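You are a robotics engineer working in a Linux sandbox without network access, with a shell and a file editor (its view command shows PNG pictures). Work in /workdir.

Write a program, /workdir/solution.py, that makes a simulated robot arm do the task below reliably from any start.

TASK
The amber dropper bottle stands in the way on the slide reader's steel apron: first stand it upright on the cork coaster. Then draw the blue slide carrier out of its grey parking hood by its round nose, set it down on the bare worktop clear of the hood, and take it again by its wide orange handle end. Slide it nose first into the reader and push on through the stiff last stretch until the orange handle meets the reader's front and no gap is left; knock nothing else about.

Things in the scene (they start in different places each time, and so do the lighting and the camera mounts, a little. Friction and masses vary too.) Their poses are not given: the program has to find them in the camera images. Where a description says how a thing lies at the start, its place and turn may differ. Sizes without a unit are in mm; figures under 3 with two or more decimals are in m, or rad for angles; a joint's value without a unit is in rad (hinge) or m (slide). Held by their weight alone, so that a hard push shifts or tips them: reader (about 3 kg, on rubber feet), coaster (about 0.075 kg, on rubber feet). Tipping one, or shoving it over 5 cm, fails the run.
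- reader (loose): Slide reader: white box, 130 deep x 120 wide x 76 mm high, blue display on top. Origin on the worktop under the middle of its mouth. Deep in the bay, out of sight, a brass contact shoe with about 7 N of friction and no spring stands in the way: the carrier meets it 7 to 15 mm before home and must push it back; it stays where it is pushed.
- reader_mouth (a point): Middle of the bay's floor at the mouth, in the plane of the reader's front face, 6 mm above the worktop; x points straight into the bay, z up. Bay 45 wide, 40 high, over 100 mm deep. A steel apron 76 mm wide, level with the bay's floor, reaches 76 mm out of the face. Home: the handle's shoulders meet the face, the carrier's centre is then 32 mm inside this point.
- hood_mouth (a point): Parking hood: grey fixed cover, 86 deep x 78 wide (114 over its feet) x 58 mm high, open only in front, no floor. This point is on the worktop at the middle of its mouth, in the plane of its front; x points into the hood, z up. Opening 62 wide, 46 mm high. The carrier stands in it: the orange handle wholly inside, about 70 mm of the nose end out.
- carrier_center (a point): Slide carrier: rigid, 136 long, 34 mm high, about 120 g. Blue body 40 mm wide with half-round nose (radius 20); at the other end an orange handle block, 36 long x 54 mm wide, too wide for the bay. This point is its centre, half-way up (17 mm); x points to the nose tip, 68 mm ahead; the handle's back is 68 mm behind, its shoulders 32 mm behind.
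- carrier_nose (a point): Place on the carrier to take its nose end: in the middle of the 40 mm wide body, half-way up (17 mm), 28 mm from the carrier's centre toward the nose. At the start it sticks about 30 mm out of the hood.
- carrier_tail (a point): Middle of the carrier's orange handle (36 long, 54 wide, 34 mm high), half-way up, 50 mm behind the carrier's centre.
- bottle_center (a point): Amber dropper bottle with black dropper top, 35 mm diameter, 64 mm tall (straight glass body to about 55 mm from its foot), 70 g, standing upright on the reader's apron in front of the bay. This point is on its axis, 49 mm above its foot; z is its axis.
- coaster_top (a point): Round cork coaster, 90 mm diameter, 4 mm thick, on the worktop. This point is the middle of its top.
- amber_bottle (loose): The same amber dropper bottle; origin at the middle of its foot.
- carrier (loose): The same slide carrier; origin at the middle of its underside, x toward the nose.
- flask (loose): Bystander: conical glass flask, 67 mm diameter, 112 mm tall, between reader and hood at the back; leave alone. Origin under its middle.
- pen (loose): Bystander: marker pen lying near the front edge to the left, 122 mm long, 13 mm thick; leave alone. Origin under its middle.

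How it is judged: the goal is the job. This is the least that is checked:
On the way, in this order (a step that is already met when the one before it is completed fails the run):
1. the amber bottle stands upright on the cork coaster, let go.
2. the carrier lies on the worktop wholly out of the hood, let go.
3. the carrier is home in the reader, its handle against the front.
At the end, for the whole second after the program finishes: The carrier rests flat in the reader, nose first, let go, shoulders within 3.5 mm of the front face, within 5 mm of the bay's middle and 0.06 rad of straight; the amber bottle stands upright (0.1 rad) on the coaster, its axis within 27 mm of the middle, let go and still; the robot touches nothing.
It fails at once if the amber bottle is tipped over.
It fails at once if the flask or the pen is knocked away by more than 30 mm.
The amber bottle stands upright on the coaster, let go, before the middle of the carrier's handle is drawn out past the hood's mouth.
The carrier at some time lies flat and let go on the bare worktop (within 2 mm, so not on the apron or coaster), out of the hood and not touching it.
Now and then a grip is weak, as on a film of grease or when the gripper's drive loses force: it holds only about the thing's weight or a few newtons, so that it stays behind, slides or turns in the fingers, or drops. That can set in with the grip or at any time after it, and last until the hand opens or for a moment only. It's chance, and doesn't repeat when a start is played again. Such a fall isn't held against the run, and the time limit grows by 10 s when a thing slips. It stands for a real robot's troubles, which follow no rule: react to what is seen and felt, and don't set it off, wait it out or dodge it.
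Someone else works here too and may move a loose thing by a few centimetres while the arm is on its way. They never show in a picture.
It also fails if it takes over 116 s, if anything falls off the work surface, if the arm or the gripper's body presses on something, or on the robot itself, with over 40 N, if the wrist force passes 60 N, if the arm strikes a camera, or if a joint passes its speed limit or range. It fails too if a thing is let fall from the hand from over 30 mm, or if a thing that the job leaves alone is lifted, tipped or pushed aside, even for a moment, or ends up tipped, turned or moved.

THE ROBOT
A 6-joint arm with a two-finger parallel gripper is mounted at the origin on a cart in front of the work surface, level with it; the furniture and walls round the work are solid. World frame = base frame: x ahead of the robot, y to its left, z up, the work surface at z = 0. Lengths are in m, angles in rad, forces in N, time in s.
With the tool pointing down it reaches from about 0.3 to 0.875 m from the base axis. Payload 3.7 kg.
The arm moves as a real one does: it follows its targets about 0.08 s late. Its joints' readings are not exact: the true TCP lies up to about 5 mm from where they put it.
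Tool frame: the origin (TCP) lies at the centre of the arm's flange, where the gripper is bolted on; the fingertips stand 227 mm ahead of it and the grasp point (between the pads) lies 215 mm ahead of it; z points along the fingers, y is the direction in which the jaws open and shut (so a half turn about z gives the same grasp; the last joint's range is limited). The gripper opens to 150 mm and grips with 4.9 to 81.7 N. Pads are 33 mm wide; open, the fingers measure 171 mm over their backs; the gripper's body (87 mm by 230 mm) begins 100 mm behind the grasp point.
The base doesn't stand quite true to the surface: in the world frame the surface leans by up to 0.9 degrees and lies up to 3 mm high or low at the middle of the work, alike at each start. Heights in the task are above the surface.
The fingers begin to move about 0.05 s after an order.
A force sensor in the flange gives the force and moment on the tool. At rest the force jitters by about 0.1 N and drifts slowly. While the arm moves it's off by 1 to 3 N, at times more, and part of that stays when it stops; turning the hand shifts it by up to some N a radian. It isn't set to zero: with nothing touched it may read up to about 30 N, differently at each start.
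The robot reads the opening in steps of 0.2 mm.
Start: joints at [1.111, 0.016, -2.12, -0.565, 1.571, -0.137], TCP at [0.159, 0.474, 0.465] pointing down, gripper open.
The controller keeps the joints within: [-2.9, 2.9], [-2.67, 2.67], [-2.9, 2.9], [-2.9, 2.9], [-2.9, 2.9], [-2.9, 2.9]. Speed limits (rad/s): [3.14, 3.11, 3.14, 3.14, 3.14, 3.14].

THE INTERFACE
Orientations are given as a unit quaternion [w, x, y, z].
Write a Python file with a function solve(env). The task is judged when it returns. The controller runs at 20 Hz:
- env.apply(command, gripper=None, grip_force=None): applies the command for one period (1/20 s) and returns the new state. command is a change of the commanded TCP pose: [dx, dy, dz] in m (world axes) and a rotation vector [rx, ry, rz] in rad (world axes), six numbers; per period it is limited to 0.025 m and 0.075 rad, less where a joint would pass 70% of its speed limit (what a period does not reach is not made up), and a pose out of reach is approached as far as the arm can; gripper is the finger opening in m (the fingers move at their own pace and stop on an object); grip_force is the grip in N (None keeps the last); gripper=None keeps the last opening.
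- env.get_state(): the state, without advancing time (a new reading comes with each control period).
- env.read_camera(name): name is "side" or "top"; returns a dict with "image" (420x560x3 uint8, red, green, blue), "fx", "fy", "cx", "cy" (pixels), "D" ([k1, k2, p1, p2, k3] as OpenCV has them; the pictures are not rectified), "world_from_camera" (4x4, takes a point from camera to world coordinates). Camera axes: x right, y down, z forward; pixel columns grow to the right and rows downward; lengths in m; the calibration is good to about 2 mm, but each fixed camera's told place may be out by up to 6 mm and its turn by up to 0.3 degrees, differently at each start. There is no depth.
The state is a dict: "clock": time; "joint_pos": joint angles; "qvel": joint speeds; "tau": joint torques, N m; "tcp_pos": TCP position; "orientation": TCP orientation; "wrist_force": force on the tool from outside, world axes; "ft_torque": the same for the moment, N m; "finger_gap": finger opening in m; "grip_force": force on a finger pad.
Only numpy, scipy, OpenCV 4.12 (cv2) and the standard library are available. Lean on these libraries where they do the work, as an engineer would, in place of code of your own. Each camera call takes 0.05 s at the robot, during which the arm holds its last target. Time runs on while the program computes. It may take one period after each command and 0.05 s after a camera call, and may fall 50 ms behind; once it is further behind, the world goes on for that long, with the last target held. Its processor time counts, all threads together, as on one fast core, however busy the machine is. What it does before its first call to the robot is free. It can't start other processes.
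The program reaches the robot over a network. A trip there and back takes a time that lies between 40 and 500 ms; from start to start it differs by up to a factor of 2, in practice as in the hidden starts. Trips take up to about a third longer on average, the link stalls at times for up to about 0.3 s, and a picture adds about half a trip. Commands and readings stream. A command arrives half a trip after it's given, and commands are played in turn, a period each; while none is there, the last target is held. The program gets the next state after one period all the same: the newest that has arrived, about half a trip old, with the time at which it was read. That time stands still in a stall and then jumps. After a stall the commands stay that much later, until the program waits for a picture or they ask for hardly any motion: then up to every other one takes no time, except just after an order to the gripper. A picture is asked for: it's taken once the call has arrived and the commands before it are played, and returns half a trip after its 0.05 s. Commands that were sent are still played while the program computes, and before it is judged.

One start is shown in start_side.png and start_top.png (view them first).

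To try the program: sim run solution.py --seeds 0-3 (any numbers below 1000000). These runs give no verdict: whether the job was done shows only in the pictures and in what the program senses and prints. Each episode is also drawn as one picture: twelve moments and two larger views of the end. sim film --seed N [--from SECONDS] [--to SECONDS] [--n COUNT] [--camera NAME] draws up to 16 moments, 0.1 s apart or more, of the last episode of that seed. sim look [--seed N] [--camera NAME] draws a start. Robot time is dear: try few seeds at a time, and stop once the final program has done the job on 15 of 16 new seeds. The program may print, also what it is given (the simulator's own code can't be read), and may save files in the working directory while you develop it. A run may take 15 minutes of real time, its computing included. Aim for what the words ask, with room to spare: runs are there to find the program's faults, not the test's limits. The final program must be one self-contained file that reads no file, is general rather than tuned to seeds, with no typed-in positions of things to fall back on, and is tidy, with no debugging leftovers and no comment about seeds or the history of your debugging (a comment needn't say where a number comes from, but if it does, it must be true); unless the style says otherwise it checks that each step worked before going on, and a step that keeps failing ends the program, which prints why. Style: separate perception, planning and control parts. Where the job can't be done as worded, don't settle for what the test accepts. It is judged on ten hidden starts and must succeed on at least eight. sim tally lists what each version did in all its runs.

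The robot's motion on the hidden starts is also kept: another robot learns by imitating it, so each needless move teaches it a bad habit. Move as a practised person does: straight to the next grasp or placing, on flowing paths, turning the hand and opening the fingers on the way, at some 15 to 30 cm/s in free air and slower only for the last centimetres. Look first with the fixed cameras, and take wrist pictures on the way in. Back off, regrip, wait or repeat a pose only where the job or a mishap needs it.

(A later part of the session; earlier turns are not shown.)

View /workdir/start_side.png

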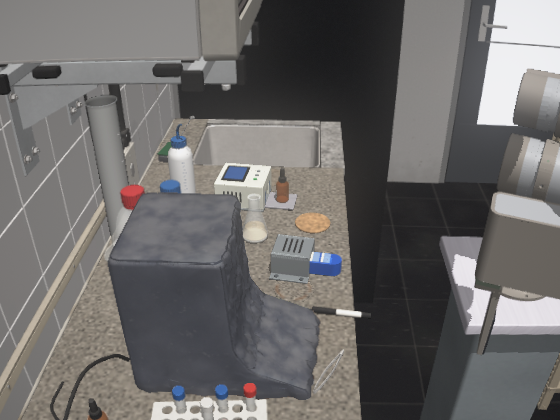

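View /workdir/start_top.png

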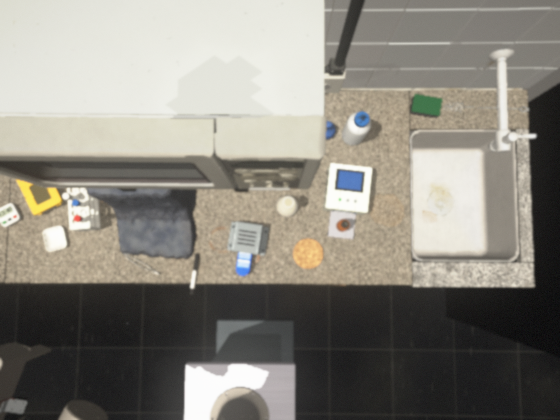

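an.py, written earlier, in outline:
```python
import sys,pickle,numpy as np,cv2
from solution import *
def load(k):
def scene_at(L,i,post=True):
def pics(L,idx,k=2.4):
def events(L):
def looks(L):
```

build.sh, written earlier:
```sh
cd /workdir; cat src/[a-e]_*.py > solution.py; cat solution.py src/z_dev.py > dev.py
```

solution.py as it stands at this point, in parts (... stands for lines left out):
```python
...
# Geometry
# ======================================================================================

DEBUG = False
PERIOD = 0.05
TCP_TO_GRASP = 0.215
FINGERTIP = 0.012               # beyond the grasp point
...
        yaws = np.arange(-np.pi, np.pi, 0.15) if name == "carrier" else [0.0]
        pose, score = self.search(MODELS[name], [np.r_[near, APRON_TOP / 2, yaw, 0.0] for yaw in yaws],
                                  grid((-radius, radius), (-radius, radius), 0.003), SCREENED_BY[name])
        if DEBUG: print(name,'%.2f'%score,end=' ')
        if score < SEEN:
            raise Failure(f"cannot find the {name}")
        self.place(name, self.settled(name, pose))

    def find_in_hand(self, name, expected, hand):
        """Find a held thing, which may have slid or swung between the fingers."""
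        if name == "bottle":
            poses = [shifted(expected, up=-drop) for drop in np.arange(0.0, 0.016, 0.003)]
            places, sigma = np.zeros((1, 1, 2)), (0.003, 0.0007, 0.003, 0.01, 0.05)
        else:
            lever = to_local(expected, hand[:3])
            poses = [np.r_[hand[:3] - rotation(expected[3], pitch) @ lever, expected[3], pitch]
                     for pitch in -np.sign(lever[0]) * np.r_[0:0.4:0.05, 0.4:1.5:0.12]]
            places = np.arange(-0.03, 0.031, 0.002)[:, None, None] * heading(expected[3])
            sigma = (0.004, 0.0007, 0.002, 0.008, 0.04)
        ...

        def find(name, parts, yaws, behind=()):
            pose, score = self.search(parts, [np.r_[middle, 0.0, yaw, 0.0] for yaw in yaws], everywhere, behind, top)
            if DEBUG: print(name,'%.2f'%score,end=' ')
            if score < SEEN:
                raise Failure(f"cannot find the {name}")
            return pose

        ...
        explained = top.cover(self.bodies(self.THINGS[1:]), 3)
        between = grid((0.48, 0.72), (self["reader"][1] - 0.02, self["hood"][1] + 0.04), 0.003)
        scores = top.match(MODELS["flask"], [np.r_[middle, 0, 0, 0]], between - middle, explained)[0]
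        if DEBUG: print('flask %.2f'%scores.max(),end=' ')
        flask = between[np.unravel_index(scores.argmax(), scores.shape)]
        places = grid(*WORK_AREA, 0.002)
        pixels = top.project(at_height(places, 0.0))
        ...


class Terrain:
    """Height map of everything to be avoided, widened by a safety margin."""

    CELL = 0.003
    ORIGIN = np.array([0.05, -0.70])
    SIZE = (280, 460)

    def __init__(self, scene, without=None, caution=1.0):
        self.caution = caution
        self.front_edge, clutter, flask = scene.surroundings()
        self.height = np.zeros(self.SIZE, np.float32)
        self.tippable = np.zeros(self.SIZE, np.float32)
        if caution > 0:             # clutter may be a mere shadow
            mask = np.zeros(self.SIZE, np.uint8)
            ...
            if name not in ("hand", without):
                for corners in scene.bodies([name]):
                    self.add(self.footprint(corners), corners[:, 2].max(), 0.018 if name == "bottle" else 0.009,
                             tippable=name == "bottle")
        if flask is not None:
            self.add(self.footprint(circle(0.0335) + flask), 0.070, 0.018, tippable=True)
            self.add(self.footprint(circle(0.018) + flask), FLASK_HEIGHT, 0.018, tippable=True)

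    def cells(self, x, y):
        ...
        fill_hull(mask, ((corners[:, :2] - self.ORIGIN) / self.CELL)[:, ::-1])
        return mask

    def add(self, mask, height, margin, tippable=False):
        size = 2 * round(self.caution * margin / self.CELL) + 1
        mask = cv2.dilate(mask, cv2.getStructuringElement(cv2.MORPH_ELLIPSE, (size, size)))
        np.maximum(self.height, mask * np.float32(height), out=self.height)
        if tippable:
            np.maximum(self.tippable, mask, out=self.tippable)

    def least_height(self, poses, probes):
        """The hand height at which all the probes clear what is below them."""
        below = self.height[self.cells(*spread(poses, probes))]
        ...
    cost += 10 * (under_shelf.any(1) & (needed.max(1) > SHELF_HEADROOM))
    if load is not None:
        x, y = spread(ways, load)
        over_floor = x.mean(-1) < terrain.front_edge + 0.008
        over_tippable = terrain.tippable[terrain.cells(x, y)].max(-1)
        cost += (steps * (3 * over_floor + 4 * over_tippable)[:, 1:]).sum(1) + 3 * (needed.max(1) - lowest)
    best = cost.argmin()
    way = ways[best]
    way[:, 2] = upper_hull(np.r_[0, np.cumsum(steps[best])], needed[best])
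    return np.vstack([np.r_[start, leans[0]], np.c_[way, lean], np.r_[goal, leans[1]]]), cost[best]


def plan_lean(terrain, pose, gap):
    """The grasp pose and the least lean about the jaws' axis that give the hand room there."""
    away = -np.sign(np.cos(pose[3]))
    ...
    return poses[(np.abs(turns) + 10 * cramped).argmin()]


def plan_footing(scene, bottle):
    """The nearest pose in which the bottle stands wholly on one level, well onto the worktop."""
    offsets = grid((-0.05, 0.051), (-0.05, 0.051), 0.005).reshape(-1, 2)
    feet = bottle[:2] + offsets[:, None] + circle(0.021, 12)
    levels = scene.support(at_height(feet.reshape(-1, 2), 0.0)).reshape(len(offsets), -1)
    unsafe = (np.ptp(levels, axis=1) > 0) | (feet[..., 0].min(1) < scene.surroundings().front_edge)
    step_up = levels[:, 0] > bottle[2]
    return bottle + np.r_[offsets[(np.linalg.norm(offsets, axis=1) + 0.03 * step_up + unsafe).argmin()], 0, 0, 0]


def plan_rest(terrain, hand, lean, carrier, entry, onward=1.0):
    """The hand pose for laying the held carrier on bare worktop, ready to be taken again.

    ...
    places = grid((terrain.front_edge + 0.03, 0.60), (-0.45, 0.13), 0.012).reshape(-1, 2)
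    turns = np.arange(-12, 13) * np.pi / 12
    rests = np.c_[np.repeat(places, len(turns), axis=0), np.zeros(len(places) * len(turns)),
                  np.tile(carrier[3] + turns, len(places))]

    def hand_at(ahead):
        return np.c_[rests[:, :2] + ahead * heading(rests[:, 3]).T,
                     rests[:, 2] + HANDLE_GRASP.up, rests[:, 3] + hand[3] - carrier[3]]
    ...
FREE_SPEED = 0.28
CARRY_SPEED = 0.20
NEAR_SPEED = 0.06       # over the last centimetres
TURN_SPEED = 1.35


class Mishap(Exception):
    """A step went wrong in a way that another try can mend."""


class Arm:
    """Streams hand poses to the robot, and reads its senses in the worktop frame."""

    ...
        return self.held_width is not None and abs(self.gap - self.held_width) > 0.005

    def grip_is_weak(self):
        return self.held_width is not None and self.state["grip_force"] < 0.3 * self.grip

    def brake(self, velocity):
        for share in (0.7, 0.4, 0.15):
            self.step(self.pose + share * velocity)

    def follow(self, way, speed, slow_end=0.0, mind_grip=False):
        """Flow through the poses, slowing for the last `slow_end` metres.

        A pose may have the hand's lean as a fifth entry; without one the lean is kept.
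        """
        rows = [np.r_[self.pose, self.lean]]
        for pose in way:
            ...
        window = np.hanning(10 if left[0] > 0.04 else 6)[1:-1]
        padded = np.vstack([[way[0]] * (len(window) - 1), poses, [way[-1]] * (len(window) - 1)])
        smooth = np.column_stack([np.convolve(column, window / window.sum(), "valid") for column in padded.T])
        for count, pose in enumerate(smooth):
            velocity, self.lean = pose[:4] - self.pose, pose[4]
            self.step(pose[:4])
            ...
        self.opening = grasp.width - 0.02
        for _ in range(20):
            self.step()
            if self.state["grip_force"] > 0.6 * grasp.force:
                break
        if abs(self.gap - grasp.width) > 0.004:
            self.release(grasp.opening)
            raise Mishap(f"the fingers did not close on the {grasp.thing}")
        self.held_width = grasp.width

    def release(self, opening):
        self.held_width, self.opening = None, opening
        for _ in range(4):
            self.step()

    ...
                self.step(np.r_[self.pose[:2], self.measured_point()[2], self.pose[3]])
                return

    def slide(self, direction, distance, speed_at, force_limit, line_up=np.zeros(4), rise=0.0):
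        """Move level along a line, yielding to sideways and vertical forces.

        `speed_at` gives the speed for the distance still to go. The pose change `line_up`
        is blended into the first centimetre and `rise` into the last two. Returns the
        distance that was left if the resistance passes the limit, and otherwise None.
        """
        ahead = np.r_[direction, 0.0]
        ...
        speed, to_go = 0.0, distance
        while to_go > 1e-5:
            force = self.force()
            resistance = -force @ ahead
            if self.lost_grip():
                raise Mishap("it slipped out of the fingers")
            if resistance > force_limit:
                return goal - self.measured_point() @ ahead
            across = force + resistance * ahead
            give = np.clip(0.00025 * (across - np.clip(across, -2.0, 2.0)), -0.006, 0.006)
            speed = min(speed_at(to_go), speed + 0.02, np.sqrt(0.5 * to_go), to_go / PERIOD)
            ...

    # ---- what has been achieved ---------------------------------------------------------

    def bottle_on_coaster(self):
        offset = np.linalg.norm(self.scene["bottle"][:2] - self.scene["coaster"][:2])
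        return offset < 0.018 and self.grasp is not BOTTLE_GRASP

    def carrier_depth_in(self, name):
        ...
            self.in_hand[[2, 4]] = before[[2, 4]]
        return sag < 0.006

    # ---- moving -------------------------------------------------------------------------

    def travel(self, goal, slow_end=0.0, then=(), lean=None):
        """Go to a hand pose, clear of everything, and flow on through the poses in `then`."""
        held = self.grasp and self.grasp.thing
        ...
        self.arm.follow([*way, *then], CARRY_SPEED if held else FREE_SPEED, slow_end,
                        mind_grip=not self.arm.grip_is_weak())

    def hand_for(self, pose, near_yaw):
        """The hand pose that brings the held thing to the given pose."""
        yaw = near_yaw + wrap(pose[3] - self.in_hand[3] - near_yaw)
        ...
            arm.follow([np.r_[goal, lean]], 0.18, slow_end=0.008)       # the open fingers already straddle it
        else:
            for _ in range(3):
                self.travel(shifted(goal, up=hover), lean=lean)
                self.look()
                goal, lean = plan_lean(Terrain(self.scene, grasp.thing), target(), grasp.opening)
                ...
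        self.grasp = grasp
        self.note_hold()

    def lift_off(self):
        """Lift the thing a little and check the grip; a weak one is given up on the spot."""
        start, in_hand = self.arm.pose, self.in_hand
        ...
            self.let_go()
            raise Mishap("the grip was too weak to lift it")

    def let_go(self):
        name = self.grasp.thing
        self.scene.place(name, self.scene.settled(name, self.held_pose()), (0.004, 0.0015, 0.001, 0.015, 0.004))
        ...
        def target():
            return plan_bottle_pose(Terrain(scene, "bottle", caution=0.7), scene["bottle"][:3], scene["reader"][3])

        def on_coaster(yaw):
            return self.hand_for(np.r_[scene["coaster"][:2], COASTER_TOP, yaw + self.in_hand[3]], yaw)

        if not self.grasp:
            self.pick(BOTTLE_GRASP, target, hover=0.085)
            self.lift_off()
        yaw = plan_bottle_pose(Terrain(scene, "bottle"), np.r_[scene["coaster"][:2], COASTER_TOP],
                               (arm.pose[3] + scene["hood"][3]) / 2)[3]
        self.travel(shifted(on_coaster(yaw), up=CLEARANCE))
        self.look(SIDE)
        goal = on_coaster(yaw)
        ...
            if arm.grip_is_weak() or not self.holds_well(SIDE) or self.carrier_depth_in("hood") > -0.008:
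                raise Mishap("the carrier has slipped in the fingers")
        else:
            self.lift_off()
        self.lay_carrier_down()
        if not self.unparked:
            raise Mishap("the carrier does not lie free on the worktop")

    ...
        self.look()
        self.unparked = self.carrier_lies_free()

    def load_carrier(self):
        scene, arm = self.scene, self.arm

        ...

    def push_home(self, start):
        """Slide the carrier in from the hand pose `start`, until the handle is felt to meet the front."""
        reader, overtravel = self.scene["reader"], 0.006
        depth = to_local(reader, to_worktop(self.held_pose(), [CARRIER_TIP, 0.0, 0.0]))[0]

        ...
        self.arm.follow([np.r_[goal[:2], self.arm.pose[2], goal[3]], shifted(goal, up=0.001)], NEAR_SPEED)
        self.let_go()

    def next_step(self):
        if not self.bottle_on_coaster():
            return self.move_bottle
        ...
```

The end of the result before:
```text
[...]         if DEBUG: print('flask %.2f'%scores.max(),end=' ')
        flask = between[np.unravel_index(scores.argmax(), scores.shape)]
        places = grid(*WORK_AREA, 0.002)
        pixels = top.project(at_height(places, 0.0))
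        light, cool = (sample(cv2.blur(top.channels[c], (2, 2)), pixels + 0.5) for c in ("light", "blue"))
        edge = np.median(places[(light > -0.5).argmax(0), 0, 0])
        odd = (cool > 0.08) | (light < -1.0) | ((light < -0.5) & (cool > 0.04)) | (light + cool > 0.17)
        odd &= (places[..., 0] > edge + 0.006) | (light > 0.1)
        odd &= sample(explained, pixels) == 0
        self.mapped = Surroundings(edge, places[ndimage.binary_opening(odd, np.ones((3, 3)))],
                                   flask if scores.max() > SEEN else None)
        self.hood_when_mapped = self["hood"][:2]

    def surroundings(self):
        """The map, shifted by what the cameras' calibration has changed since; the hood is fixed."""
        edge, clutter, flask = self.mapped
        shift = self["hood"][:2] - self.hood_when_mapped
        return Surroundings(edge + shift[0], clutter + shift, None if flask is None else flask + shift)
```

```bash
cd /workdir && cat src/y_inj.py; python3 an.py 42859320 | head -60; cat > t1.py <<'E'
from an import *
import glob
for f in sorted(glob.glob('data/r*.pkl')):
    k=f[6:-4];L=load(k)
    for n,t0,t1,i0,i1,p,r in L['ev']:
        if n=='slide' and p[2]>0.029 and L['steps'][i1-1][2]['finger_gap']>0.05:
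            d=heading(np.arctan2(*(p[:2]-L['steps'][i0][0][:2])[::-1]))
            S=L['steps'][i0:i1];tg=np.array([(p[:2]-s[4][:2])@d for s in S])*1e3;R=np.array([-s[3][:2]@d for s in S])
            print(k,'short',None if r is None else round(r*1e3,1),'maxR>25mm %.1f'%(R[tg>27].max() if (tg>27).any() else 0),' '.join('%.1f:%.1f'%(a,b) for a,b in list(zip(tg,R))[-22::2]))
E
python3 t1.py
```

```text

# fault injection for development: (name of Arm/Job call, occurrence, steps into it, duration in steps, gap offset)
class _Env:
    def __init__(s,env): s.env=env;s.t0=None;s.n=0;s.done=False;s.rule=None
    def get_state(s): return s.env.get_state()
    def read_camera(s,n):
        r=s.env.read_camera(n)
        if n=='top' and s.rule is None: s.rule=RULES['%08d'%(abs(r['world_from_camera'][0,3])*1e8)]
        return r
    def apply(s,c,gripper=None,grip_force=None):
        st=s.env.get_state();w,start,dur,off,f=s.rule
        holding=abs(gripper-(w-.02))<1e-6
        if holding and not s.done:
            s.n+=1
            if s.n==start: s.g=st['finger_gap'];print('inject at',st['clock'])
            if start<=s.n<start+dur:
                if off is not None: gripper=s.g+off
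                grip_force=f
        elif s.n>0: s.done=True
        return s.env.apply(c,gripper=gripper,grip_force=grip_force)
_solve0=solve
def solve(env): _solve0(_Env(env))
follow      0.44- 4.41 [0:71] [ 552.2 -307.5  127.     0.6] Fmax [-2.3 -5.1 -2. ] gap 66.0 grip 0.0 
look        4.41- 4.93 [71:71] [ 552.2 -307.5  127.     0.6] Fmax [0. 0. 0.] gap 66.0 grip 0.0 
follow      4.93- 6.18 [71:92] [ 547.4 -307.5   41.9    0.5] Fmax [-2.5 -5.8 -1.3] gap 66.0 grip 0.0 
take        6.18- 6.73 [92:103] [ 547.4 -307.5   41.9    0.5] Fmax [-2.7 -5.5 -1. ] gap 33.8 grip 13.1 
follow      6.73- 7.08 [103:110] [ 547.4 -307.5   56.9    0.5] Fmax [-2.1 -5.1 -2.8] gap 33.6 grip 15.0 
look        7.08- 7.34 [110:110] [ 547.4 -307.5   56.9    0.5] Fmax [0. 0. 0.] gap 33.6 grip 15.0 
follow      7.34- 8.48 [110:131] [ 538.7 -177.2   52.    11.9] Fmax [-2.5 -5.7 -2.1] gap 33.6 grip 15.0 
look        8.48- 8.74 [131:131] [ 538.7 -177.2   52.    11.9] Fmax [0. 0. 0.] gap 33.6 grip 15.0 
follow      8.74- 9.24 [131:138] [ 538.1 -176.9   41.5   11.9] Fmax [-1.8 -4.3 -1.5] gap 33.6 grip 15.0 
touch_down  9.24- 9.74 [138:148] [ 538.1 -176.9   40.8   11.9] Fmax [-1.1 -0.7  5.7] gap 33.6 grip 15.0 
release     9.74- 9.94 [148:152] [ 538.1 -176.9   40.8   11.9] Fmax [-2.9  1.  11. ] gap 33.8 grip 2.6 
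follow      9.94-11.24 [152:178] [430.8  -8.7  86.2  23.5] Fmax [-1.5 -1.9 -2.2] gap 75.9 grip 0.0 
look       11.24-11.76 [178:178] [430.8  -8.7  86.2  23.5] Fmax [0. 0. 0.] gap 75.9 grip 0.0 
follow     11.76-12.91 [178:197] [430.4  -8.6  21.1  23.5] Fmax [-1.3 -1.   1.6] gap 75.9 grip 0.0 
take       12.91-13.51 [197:209] [430.4  -8.6  21.1  23.5] Fmax [-0.4 -0.6  0.5] gap 40.0 grip 21.9 
follow     13.51-13.76 [209:214] [430.4  -8.6  25.1  23.5] Fmax [-0.3 -0.6 -1.2] gap 40.0 grip 21.9 
slide      13.76-14.76 [214:234] [353.  -27.   31.1  23.5] Fmax [ 1.3  1.2 -1.6] gap 40.0 grip 21.9 
look       14.76-15.03 [234:234] [353.  -27.   31.1  23.5] Fmax [0. 0. 0.] gap 40.0 grip 21.9 
follow     15.03-17.44 [234:270] [ 416.5 -144.1   22.5 -133.6] Fmax [-2.8 -6.8 -2. ] gap 40.0 grip 21.9 
touch_down 17.44-17.94 [270:280] [ 416.5 -144.1   21.9 -133.6] Fmax [-2.7  2.  12.7] gap 40.0 grip 21.9 
release    17.94-18.14 [280:284] [ 416.5 -144.1   21.9 -133.6] Fmax [-3.7  2.9 20. ] gap 40.2 grip 0.6 
look       18.14-18.66 [284:284] [ 416.5 -144.1   21.9 -133.6] Fmax [0. 0. 0.] gap 40.2 grip 0.6 
follow     18.66-19.83 [284:303] [ 437.2 -227.5   21.  -133.6] Fmax [-1.   2.2  1.3] gap 75.9 grip 0.0 
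take       19.83-20.28 [303:312] [ 437.2 -227.5   21.  -133.6] Fmax [-0.5  0.8  0.6] gap 54.0 grip 22.4 
follow     20.28-20.63 [312:319] [ 437.2 -227.5   36.  -133.6] Fmax [-1.1  1.   2.4] gap 54.0 grip 22.0 
look       20.63-20.90 [319:319] [ 437.2 -227.5   36.  -133.6] Fmax [0. 0. 0.] gap 54.0 grip 22.0 
follow     20.90-22.48 [319:342] [ 420.6 -292.6   38.  -253.4] Fmax [-1.5 -3.6  1.7] gap 54.9 grip 0.3 
look       22.48-22.99 [342:342] [ 420.6 -292.6   38.  -253.4] Fmax [0. 0. 0.] gap 54.9 grip 0.3 
follow     22.99-25.47 [342:372] [ 424.  -308.4   24.9 -201.1] Fmax [-2.8 -4.6 42.1] gap 54.0 grip 22.2 
look       25.47-25.98 [372:372] [ 424.  -308.4   24.9 -201.1] Fmax [0. 0. 0.] gap 54.0 grip 22.2 
follow     25.98-28.04 [372:401] [ 422.8 -303.5   22.1 -174.9] Fmax [-3.8  5.2 42.9] gap 54.0 grip 22.1 
look       28.04-28.56 [401:401] [ 422.8 -303.5   22.1 -174.9] Fmax [0. 0. 0.] gap 54.0 grip 22.1 
follow     28.56-30.67 [401:428] [ 423.1 -299.9   22.8 -174.9] Fmax [-3.4  4.5 38.8] gap 54.0 grip 22.1 
1 t=4.9 2 reader [-4.9 -0.  -1.1] coaster [-23.7 -10.8] bottle [-4.8  0. ] carrier [-4.5 -0.1 -0.7] hand [ 0.6  0.   0.9 -1. ]
2 t=7.3 1 reader [-0.5 -0.1 -0.3] coaster [-0.5 -0.2] bottle(held) [-0.8  0.  -0.3  0.  -3.1] carrier [-0.5 -0.2 -0.8] hand [ 0.4  0.1 -0.5 -0.5]
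3 t=8.7 1 reader [-0.5  0.3 -0.1] coaster [-0.5  0.3] bottle(held) [-0.2 -0.1  1.4  0.  -0.2] carrier [-0.5  0.3 -0.6] hand [ 0.6 -0.1  0.7 -0.6]
4 t=11.8 2 reader [-0.3  0.1  0.9] coaster [-0.4  0.3] bottle [ 0.1 -0.6] carrier [-0.4  0.1  0.2] hand [ 0.5  0.3  1.7 -1.1]
5 t=15.0 1 reader [-0.2  0.   0.3] coaster [-0.2  0. ] bottle [-0.2 -0. ] carrier(held) [ 0.2 -0.1 -0.8 -0.3 -7.6] hand [ 0.6 -0.1  0.  -1.1]
6 t=18.7 2 reader [-0.2  0.1  0.2] coaster [-0.2  0. ] bottle [-0.1 -0.1] carrier [ 0.5  1.  -0.5] hand [-0.1 -0.   0.8 -0.2]
7 t=20.9 1 reader [-0.1 -0.   0.1] coaster [-0.1 -0.1] bottle [-0.1 -0.1] carrier(held) [ 0.5 -0.2 -1.  -1.4 -5.9] hand [-0.2  0.  -0.5  0. ]
8 t=23.0 2 reader [ 0.4 -0.7  0.4] coaster [ 0.3 -0.6] bottle [ 0.3 -0.5] carrier(held) [ -6.1   0.4 -12.3   1.1 184.3] hand [-0.6  0.6  1.5  1. ]
9 t=26.0 2 reader [-0.7  0.2 -0.7] coaster [-0.6  0.3] bottle [-0.5  0.2] carrier(held) [  12.4   -1.    16.3   -0.8 -206. ] hand [ 0.5 -0.2  6.6  0.1]
10 t=28.6 2 reader [-0.6  0.1 -0.5] coaster [-0.5  0.2] bottle [-0.5  0.1] carrier(held) [  -6.3   -1.2   13.3   -3.9 -204.4] hand [ 0.1 -0.2  5.7  0.2]
final shoulders [-151.1   22.5   21. ] 1383.8753186994488 bottle [ 0.5 -1.1]
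42992472 short 5.3 maxR>25mm 0.5 3.1:6.7 2.5:6.7 2.0:6.8 1.6:7.0 1.2:6.8 0.8:7.0 0.4:7.1 0.1:8.9 0.1:9.7 0.0:11.1 0.0:15.0
43096043 short None maxR>25mm 0.8 9.0:7.4 8.5:8.7 8.5:10.0 8.5:12.0 8.1:10.4 7.5:10.5 7.0:10.7 6.5:10.6 6.0:10.4 5.5:10.3 5.0:10.3
43103144 short None maxR>25mm 1.4 7.6:6.7 7.2:6.6 6.8:6.7 6.4:6.8 6.0:7.2 6.0:9.2 6.0:10.1 5.9:11.8 5.6:9.9 5.1:10.4 4.7:10.3
43220407 short 3.2 maxR>25mm 1.3 3.2:6.7 2.9:6.6 2.5:6.7 2.1:6.8 1.7:7.0 1.3:7.3 0.9:6.9 0.5:7.0 0.1:8.4 0.1:9.2 -0.0:14.3
43872963 short 6.4 maxR>25mm 1.0 3.8:7.9 2.5:7.8 1.8:7.6 1.3:7.4 0.9:7.8 0.5:7.8 0.1:9.1 0.1:9.6 0.1:10.9 0.0:12.5 -0.0:16.5
44059678 short 4.8 maxR>25mm 1.2 7.0:7.3 6.6:6.9 6.2:7.0 5.8:6.9 5.5:6.6 5.0:6.6 4.6:7.1 4.6:9.3 4.5:10.6 4.5:12.3 4.5:13.7
44352868 short 4.9 maxR>25mm 0.9 7.4:7.0 7.0:7.3 6.6:7.1 6.2:7.3 5.8:7.1 5.4:7.5 5.0:7.7 4.6:9.4 4.6:10.2 4.6:11.5 4.6:13.2
45465195 short 7.3 maxR>25mm 0.7 9.6:7.7 8.7:7.2 8.1:6.7 7.6:7.1 7.1:7.3 6.6:7.4 6.1:7.3 6.0:9.7 6.0:11.2 6.0:13.2 5.9:13.6
45482487 short 5.6 maxR>25mm 2.4 6.8:3.2 6.2:9.1 4.4:8.7 2.9:8.7 2.0:8.9 1.4:8.9 1.0:8.9 0.6:9.0 0.2:8.5 0.1:11.1 -0.0:15.2
45590384 short 6.2 maxR>25mm 1.1 8.8:6.9 7.4:7.4 6.6:7.1 6.0:7.0 5.6:7.4 5.2:7.3 4.8:7.1 4.7:8.7 4.6:10.5 4.6:12.1 4.6:13.6
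45600916 short 7.6 maxR>25mm 1.6 11.5:7.7 9.7:7.5 8.4:7.6 7.6:7.8 7.1:8.0 6.6:7.6 6.1:7.6 5.6:8.0 5.4:9.9 5.4:12.0 5.4:13.9
45688052 short None maxR>25mm 0.6 7.4:6.7 7.0:6.7 6.6:7.0 6.2:6.7 5.8:6.8 5.4:6.6 5.0:6.9 4.9:8.5 4.8:10.1 4.8:11.7 4.8:12.8
```

```bash
cd /workdir && cp -r src src_bak && cat > e1.py <<'E'
from ed import F
with F('a_head.py') as r:
    r('DEBUG = False\n','')
with F('b_perc.py') as r:
    r("        if DEBUG: print(name,'%.2f'%score,end=' ')\n        if score < SEEN:\n            raise Failure(f\"cannot find the {name}\")\n        self.place","        if score < SEEN:\n            raise Failure(f\"cannot find the {name}\")\n        self.place")
    r("            if DEBUG: print(name,'%.2f'%score,end=' ')\n","")
    r("        if DEBUG: print('flask %.2f'%scores.max(),end=' ')\n","")
    r('''        if name == "bottle":
            poses = [shifted(expected, up=-drop) for drop in np.arange(0.0, 0.016, 0.003)]
            places, sigma''','''        poses = [shifted(expected, up=-drop) for drop in np.arange(0.0, 0.017, 0.004)]
        if name == "bottle":
            places, sigma''')
    r('''            poses = [np.r_[hand[:3] - rotation(expected[3], pitch) @ lever, expected[3], pitch]
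                     for pitch in -np.sign(lever[0]) * np.r_[0:0.4:0.05, 0.4:1.5:0.12]]''','''            poses += [np.r_[hand[:3] - rotation(expected[3], pitch) @ lever, expected[3], pitch]
                      for pitch in -np.sign(lever[0]) * np.r_[0.05:0.4:0.05, 0.4:1.5:0.12]]''')
with F('c_plan.py') as r:
    r('''    """Height map of everything to be avoided, widened by a safety margin."""
''','''    """Height map of everything to be avoided, widened by a safety margin.

    A second map tells how much harm a load would do if it slipped there.
    """
''')
    r('self.tippable = np.zeros','self.hazard = np.zeros')
    r('''                             tippable=name == "bottle")''','''                             hazard={"bottle": 4.0, "coaster": 1.5}.get(name, 0.0))''')
    r('0.070, 0.018, tippable=True)','0.070, 0.018, hazard=4.0)')
    r('FLASK_HEIGHT, 0.018, tippable=True)','FLASK_HEIGHT, 0.018, hazard=4.0)')
    r('margin, tippable=False):','margin, hazard=0.0):')
    r('''        if tippable:
            np.maximum(self.tippable, mask, out=self.tippable)
''','''        if hazard:
            np.maximum(self.hazard, mask * np.float32(hazard), out=self.hazard)
''')
    r('''        over_floor = x.mean(-1) < terrain.front_edge + 0.008
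        over_tippable = terrain.tippable[terrain.cells(x, y)].max(-1)
        cost += (steps * (3 * over_floor + 4 * over_tippable)[:, 1:]).sum(1) + 3 * (needed.max(1) - lowest)
''','''        hazard = 3 * terrain.over_floor(x) + terrain.hazard[terrain.cells(x, y)].max(-1)
        cost += (steps * hazard[:, 1:]).sum(1) + 3 * (needed.max(1) - lowest)
''')
    r('''    def least_height(self''','''    def over_floor(self, x):
        """Whether a load with its points at these x would fall off the worktop if let go."""
        return x.mean(-1) < self.front_edge + 0.008

    def least_height(self''')
    r('''def plan_lean(''','''def plan_grip_check(terrain, way, load, checked):
    """The part of a way up to where the grip should next be checked, or None if nowhere.

    That is just before the load leaves the bare worktop, on which sagging does no harm.
    `checked` tells that the grip has been checked at the start of the way.
    """
    x, y = spread(way, load)
    exposed = ((terrain.height[terrain.cells(x, y)] > 0).any(1) | terrain.over_floor(x)
               | (way[:, 2] + load[:, 2].min() > CARRY_HEIGHT + 0.008))
    moved = np.hypot(x - x[0], y - y[0]).max(1)
    if not checked and exposed[moved < 0.04].any():
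        return [shifted(way[0], up=CARRY_HEIGHT)]
    last_safe = np.flatnonzero(~exposed[:-1] & exposed[1:] & (moved[1:] >= 0.04))
    return way[:last_safe[0] + 1] if len(last_safe) else None


def plan_lean(''')
    r('''def plan_footing(scene, bottle):
    """The nearest pose in which the bottle stands wholly on one level, well onto the worktop."""
''','''def plan_footing(scene, bottle):
    """The nearest free pose in which the bottle stands wholly on one level, well onto the worktop."""
    terrain = Terrain(scene, "bottle", caution=0.3)
''')
    r('''(feet[..., 0].min(1) < scene.surroundings().front_edge)
''','''(feet[..., 0].min(1) < terrain.front_edge)
    unsafe |= terrain.height[terrain.cells(feet[..., 0], feet[..., 1])].max(1) > 2 * APRON_TOP
''')
    r('''                  np.tile(carrier[3] + turns, len(places))]
''','''                  np.tile(carrier[3] + turns, len(places))]
    rests = np.vstack([rests, [*carrier[:2], 0.0, carrier[3]]])
''')
    r('entry, onward=1.0):','entry, onward):')
with F('d_ctrl.py') as r:
    r('TURN_SPEED = 1.35\n','TURN_SPEED = 1.35\nLIGHT_GRIP = 8.0        # while setting a thing down, so that it gives way rather than being pressed\n')
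    r('''class Arm:''','''class Doubt(Mishap):
    """A move was broken off because of something felt."""


class Arm:''')
    r('< 0.3 * self.grip','< 0.7 * self.grip')
    r('''    def brake(self''','''    def jolted(self):
        jolt = self.readings[-1] - self.readings[0]
        return np.linalg.norm(jolt[:2]) > (7.0 if self.held_width else 12.0) or abs(jolt[2]) > 12.0

    def brake(self''')
    r('''slow_end=0.0, mind_grip=False):
        """Flow through the poses, slowing for the last `slow_end` metres.

        A pose may have the hand's lean as a fifth entry; without one the lean is kept.
''','''slow_end=0.0, landing=0.0, mind_grip=False):
        """Flow through the poses, slowing for the last `slow_end` metres.

        A pose may have the hand's lean as a fifth entry; without one the lean is kept.
        Over the last `landing` metres of descent the grip is light and contact is expected.
''')
    a=r.t.index('        for count, pose in enumerate(smooth):');b=r.t.index('    def take(')
    r.t=r.t[:a]+'''        descent = np.maximum.accumulate(smooth[::-1, 2])[::-1] - smooth[-1, 2]
        for count, pose in enumerate(smooth):
            lands = descent[count] < landing
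            if lands:
                self.grip = LIGHT_GRIP
            velocity, self.lean = pose[:4] - self.pose, pose[4]
            self.step(pose[:4])
            if self.lost_grip():
                self.brake(velocity)
                raise Mishap("it slipped out of the fingers")
            if mind_grip and not lands and self.grip_is_weak():
                self.brake(velocity)
                raise Doubt("the grip has lost its force")
            if count > 10 and not lands and self.jolted():
                self.brake(velocity / 2)
                raise Doubt("the hand met something on its way")

'''+r.t[b:]
    r('> 0.6 * grasp.force:','> 0.8 * grasp.force:')
    r('''        if abs(self.gap - grasp.width) > 0.004:
            self.release(grasp.opening)
            raise Mishap(f"the fingers did not close on the {grasp.thing}")
        self.held_width = grasp.width
''','''        self.held_width = grasp.width
        if abs(self.gap - grasp.width) > 0.004 or self.grip_is_weak():
            self.release(grasp.opening)
            raise Mishap(f"the fingers did not close firmly on the {grasp.thing}")
''')
    r('speed_at, force_limit, line_up','speed_at, blocked, line_up')
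    r('''is blended into the first centimetre and `rise` into the last two. Returns the
        distance that was left if the resistance passes the limit, and otherwise None.''','''is blended into the first centimetre and `rise` into the last two. The move ends early
        once `blocked(distance left, resistance)`; that distance is returned, and otherwise None.''')
    r('''            resistance = -force @ ahead
''','''            resistance, left = -force @ ahead, goal - self.measured_point() @ ahead
''')
    r('''            if resistance > force_limit:
                return goal - self.measured_point() @ ahead
''','''            if blocked(left, resistance):
                return left
''')
with F('e_job.py') as r:
    a=r.t.index('    def travel(');b=r.t.index('    def hand_for(')
    r.t=r.t[:a]+'''    def travel(self, goal, lean):
        """Bring the open hand to a pose, clear of everything."""
        arm = self.arm
        arm.follow(plan_route(Terrain(self.scene), arm.pose, goal, arm.opening, leans=(arm.lean, lean))[0], FREE_SPEED)

    def loaded_route(self, goal):
        """The terrain, the way to a hand pose, and the held thing's underside in the hand's frame."""
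        arm, terrain = self.arm, Terrain(self.scene, self.grasp.thing)
        load = to_local(arm.pose, to_worktop(self.held_pose(), UNDERSIDES[self.grasp.thing]))
        return terrain, plan_route(terrain, arm.pose, goal, self.grasp.width, load, (arm.lean, arm.lean))[0], load

    def carry(self, target, landing=0.0, checked=False):
        """Carry the held thing to the hand pose that `target` gives.

        The grip is checked by eye before a slip could do harm, and whenever something is felt.
        """
        for _ in range(TRIES):
            terrain, way, load = self.loaded_route(target())
            stretch = plan_grip_check(terrain, way, load, checked)
            try:
                if stretch is None:
                    self.arm.follow(way, CARRY_SPEED, 0.012, landing, mind_grip=True)
                    return
                self.arm.follow(stretch, CARRY_SPEED, mind_grip=True)
            except Doubt as doubt:
                print(f"carry: {doubt}")
            self.check_grip()
            checked = True
        raise Mishap(f"the {self.grasp.thing} does not get to its place")

'''+r.t[b:]
    r('''    # ---- moving ---''','''    def check_grip(self):
        if self.arm.grip_is_weak() or not self.holds_well(SIDE):
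            raise Mishap(f"the {self.grasp.thing} is slipping in the fingers")

    # ---- moving ---''')
    r('self.travel(shifted(goal, up=hover), lean=lean)','self.travel(shifted(goal, up=hover), lean)')
    a=r.t.index('    def lift_off(');b=r.t.index('    def let_go(')
    r.t=r.t[:a]+r.t[b:]
    a=r.t.index('        def on_coaster(yaw):');b=r.t.index('    def load_carrier(')
    r.t=r.t[:a]+'''        def above_coaster():
            foot = np.r_[scene["coaster"][:2], COASTER_TOP + HOVER]
            yaw = plan_bottle_pose(Terrain(scene, "bottle"), foot, wanted_yaw)[3]
            return self.hand_for(np.r_[foot, yaw + self.in_hand[3]], yaw)

        self.pick(BOTTLE_GRASP, target, hover=0.085)
        wanted_yaw = (arm.pose[3] + scene["hood"][3]) / 2
        self.carry(above_coaster, landing=0.002)
        arm.touch_down(arm.pose[2] - 0.0055)
        self.let_go()

    def unpark_carrier(self):
        scene, arm = self.scene, self.arm

        def target():
            return grasp_pose(scene["carrier"], NOSE_GRASP, arm.pose[3])

        self.pick(NOSE_GRASP, target, hover=0.065)
        distance = self.carrier_depth_in("hood") + 0.016
        if distance > 0:
            arm.follow([shifted(arm.pose, up=0.004)], NEAR_SPEED)
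            stuck = arm.slide(-heading(scene["hood"][3]), distance, lambda _: 0.11, lambda _, force: force > 15, rise=0.006)
            if stuck is not None:
                raise Mishap("the carrier sticks in the hood")
            self.check_grip()
            if self.carrier_depth_in("hood") > -0.008:
                raise Mishap("the carrier has stayed behind in the hood")
        goal = self.resting_pose(onward=1.0)
        self.carry(lambda: goal, landing=0.002, checked=distance > 0)
        self.leave_carrier()
        if not self.unparked:
            raise Mishap("the carrier does not lie free on the worktop")

    def resting_pose(self, onward):
        """The hand pose with the carrier level and just above a free place on the worktop."""
        arm, held = self.arm, self.held_pose()
        lever = to_local(held, arm.pose[:3])
        level = np.r_[arm.pose[:3] - rotation(held[3]) @ lever, held[3], 0.0]
        goal = plan_rest(Terrain(self.scene, "carrier"), arm.pose, arm.lean, level,
                         carrier_in_reader(self.scene["reader"], -ENTRY_GAP), onward)
        goal[2] = max(lever[2], 0.004 - hand_probes(0.0, arm.lean)[:, 2].min()) + HOVER
        return goal

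    def leave_carrier(self):
        """Set the carrier on the worktop just below it, let go, and see whether it lies free."""
        self.arm.touch_down(min(self.arm.pose[2], self.grasp.up + PAD_HALF_WIDTH * abs(self.arm.lean)) - 0.003)
        self.let_go()
        self.look()
        self.unparked = self.carrier_lies_free()

'''+r.t[b:]
    r('''            self.lift_off()
            for _ in range(3):
                self.travel(self.hand_for(entry(), final_yaw), slow_end=0.012)
''','''            for attempt in range(3):
                self.carry(lambda: self.hand_for(entry(), final_yaw), checked=attempt > 0)
''')
    a=r.t.index('        reader, overtravel = ');b=r.t.index('    def next_step(')
    r.t=r.t[:a]+'''        arm, reader, overtravel = self.arm, self.scene["reader"], 0.008
        inward = heading(reader[3])
        depth = to_local(reader, to_worktop(self.held_pose(), [CARRIER_TIP, 0.0, 0.0]))[0]
        felt = [0.0]

        def speed_at(to_go):
            return np.interp(to_go - overtravel, [0.0015, 0.005, 0.017, 0.030, 0.070, 0.085],
                             [0.005, 0.018, 0.024, 0.09, 0.09, 0.04])

        def blocked(left, resistance):
            """The reader slides under little more than the shoe's friction, so at home a small rise counts."""
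            if left - overtravel < 0.0025:
                return resistance > max(10.0, np.median(felt[-5:]) + 2.5)
            felt.append(resistance)
            return resistance > (13.0 if left - overtravel < SHOE_ZONE else 7.0)

        short_by = arm.slide(inward, HOME_DEPTH - depth + overtravel, speed_at, blocked, line_up=start - arm.pose)
        self.scene.place("reader", reader, (0.002, 0.0015, 0.001, 0.01, 0.002))     # it may have been nudged
        if short_by is not None and short_by - overtravel >= SHOE_ZONE:
            arm.slide(-inward, HOME_DEPTH + ENTRY_GAP + overtravel - short_by, lambda _: 0.06, lambda _, force: force > 20)
            raise Mishap("the carrier jams on its way into the reader")
        self.seated = short_by is not None or (-arm.force()[:2] @ inward > 5.0 and not arm.grip_is_weak())

    # ---- mishaps ------------------------------------------------------------------------

    def recover(self):
        """Leave the held thing standing safely and seen, so that the step can start afresh."""
        if not self.grasp:
            return
        if self.grasp.thing == "carrier" and not self.arm.lost_grip():
            self.look()
            self.note_hold()
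        if self.arm.lost_grip():
            lost = self.grasp.thing, self.held_pose()[:2]
            self.let_go()
            self.withdraw(lost)
            self.unparked = self.unparked or self.carrier_lies_free()
        elif self.grasp.thing == "bottle":
            self.put_down_at(plan_footing(self.scene, self.held_pose()))
        elif max(self.carrier_depth_in("hood"), self.carrier_depth_in("reader")) > -0.006:
            self.put_down_at(self.held_pose())
        else:
            self.lay_down_askew()

    def put_down_at(self, pose):
        """Lower the held thing, by the shortest way, to a place at or next to where it hangs."""
        arm, pose = self.arm, self.scene.settled(self.grasp.thing, pose)
        x, y, contact, yaw = self.hand_for(pose, arm.pose[3])
        lowest = pose[2] + self.grasp.up + PAD_HALF_WIDTH * abs(arm.lean) + 0.001
        arm.follow([[x, y, arm.pose[2], yaw], [x, y, lowest, yaw]], NEAR_SPEED, landing=max(contact - lowest, 0) + 0.006)
        self.let_go()
        self.look()

    def lay_down_askew(self):
        """Lay a slipped carrier on the nearest free worktop; its low end lands first."""
        arm, held, goal = self.arm, self.held_pose(), self.resting_pose(onward=0.1)
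        lever = to_local(held, arm.pose[:3])
        radius, yaw = lever - [np.sign(held[4]) * CARRIER_TIP, 0, 0], goal[3] + self.in_hand[3]
        swing = [goal + np.r_[(rotation(yaw, pitch) - rotation(yaw)) @ radius, 0] for pitch in np.linspace(held[4], 0, 8)]
        on_the_spot = np.linalg.norm(swing[0][:2] - arm.pose[:2]) < 0.008 and abs(goal[3] - arm.pose[3]) < 0.01
        way = [] if on_the_spot else self.loaded_route(swing[0])[1]
        arm.follow([*way, *swing], CARRY_SPEED, slow_end=0.015 + np.linalg.norm(swing[-1] - swing[0]),
                   landing=max(pose[2] for pose in swing) - goal[2] + 0.010)
        self.in_hand = np.r_[-rotation(self.in_hand[3]) @ lever, self.in_hand[3], 0.0]
        self.leave_carrier()

'''+r.t[b:]
    r('TRIES = 5\n','TRIES = 5\nHOVER = 0.0015          # above its place, from where a thing is felt down\nSHOE_ZONE = 0.020       # before home, within which the contact shoe resists\n')
    r(''' < 0.018 and self.grasp is not BOTTLE_GRASP''',' < 0.018')
E
cat ed.py; python3 e1.py && sh build.sh && python3 -m pyflakes solution.py; grep -n "def bottle_on" -A4 solution.py; sim run dev.py --seeds 1,5,8,9
```

```text
class F:
    def __init__(s,p): s.p='/workdir/src/'+p; s.t=open(s.p).read()
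    def __enter__(s): return s
    def __exit__(s,*a): open(s.p,'w').write(s.t)
    def __call__(s,a,b):
        assert a in s.t,a
        s.t=s.t.replace(a,b)
1069:    def bottle_on_coaster(self):
1070-        offset = np.linalg.norm(self.scene["bottle"][:2] - self.scene["coaster"][:2])
1071-        return offset < 0.018
1072-
1073-    def carrier_depth_in(self, name):
seed 1: ran (33.44 s, 2.74 s of it while the program computed)
  peaks (forces smoothed over 0.04 s; joint_speed as a share of its limit): {'wrist_N': 16.48, 'joint_speed': 0.43}
  printed:
    log 45465195
    Done: the bottle is on the coaster and the carrier is home.
seed 5: ran (32.37 s, 2.75 s of it while the program computed)
  peaks (forces smoothed over 0.04 s; joint_speed as a share of its limit): {'wrist_N': 14.26, 'joint_speed': 0.47}
  printed:
    log 43096043
    Done: the bottle is on the coaster and the carrier is home.
seed 8: ran (32.17 s, 2.98 s of it while the program computed)
  peaks (forces smoothed over 0.04 s; joint_speed as a share of its limit): {'wrist_N': 13.67, 'joint_speed': 0.59}; upsets: ['coaster was moved 16 mm at 3.3 s']
  printed:
    log 42992472
    Done: the bottle is on the coaster and the carrier is home.
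seed 9: ran (30.82 s, 3.24 s of it while the program computed)
  peaks (forces smoothed over 0.04 s; joint_speed as a share of its limit): {'wrist_N': 13.99, 'joint_speed': 0.44}; upsets: ['coaster was moved 22 mm at 3.6 s']
  printed:
    log 42859320
    Done: the bottle is on the coaster and the carrier is home.
seed 1 drawn, picture: /workdir/pics/film_44_1.png
seed 5 drawn, picture: /workdir/pics/film_44_5.png
seed 8 drawn, picture: /workdir/pics/film_44_8.png
seed 9 drawn, picture: /workdir/pics/film_44_9.png
4 run
```

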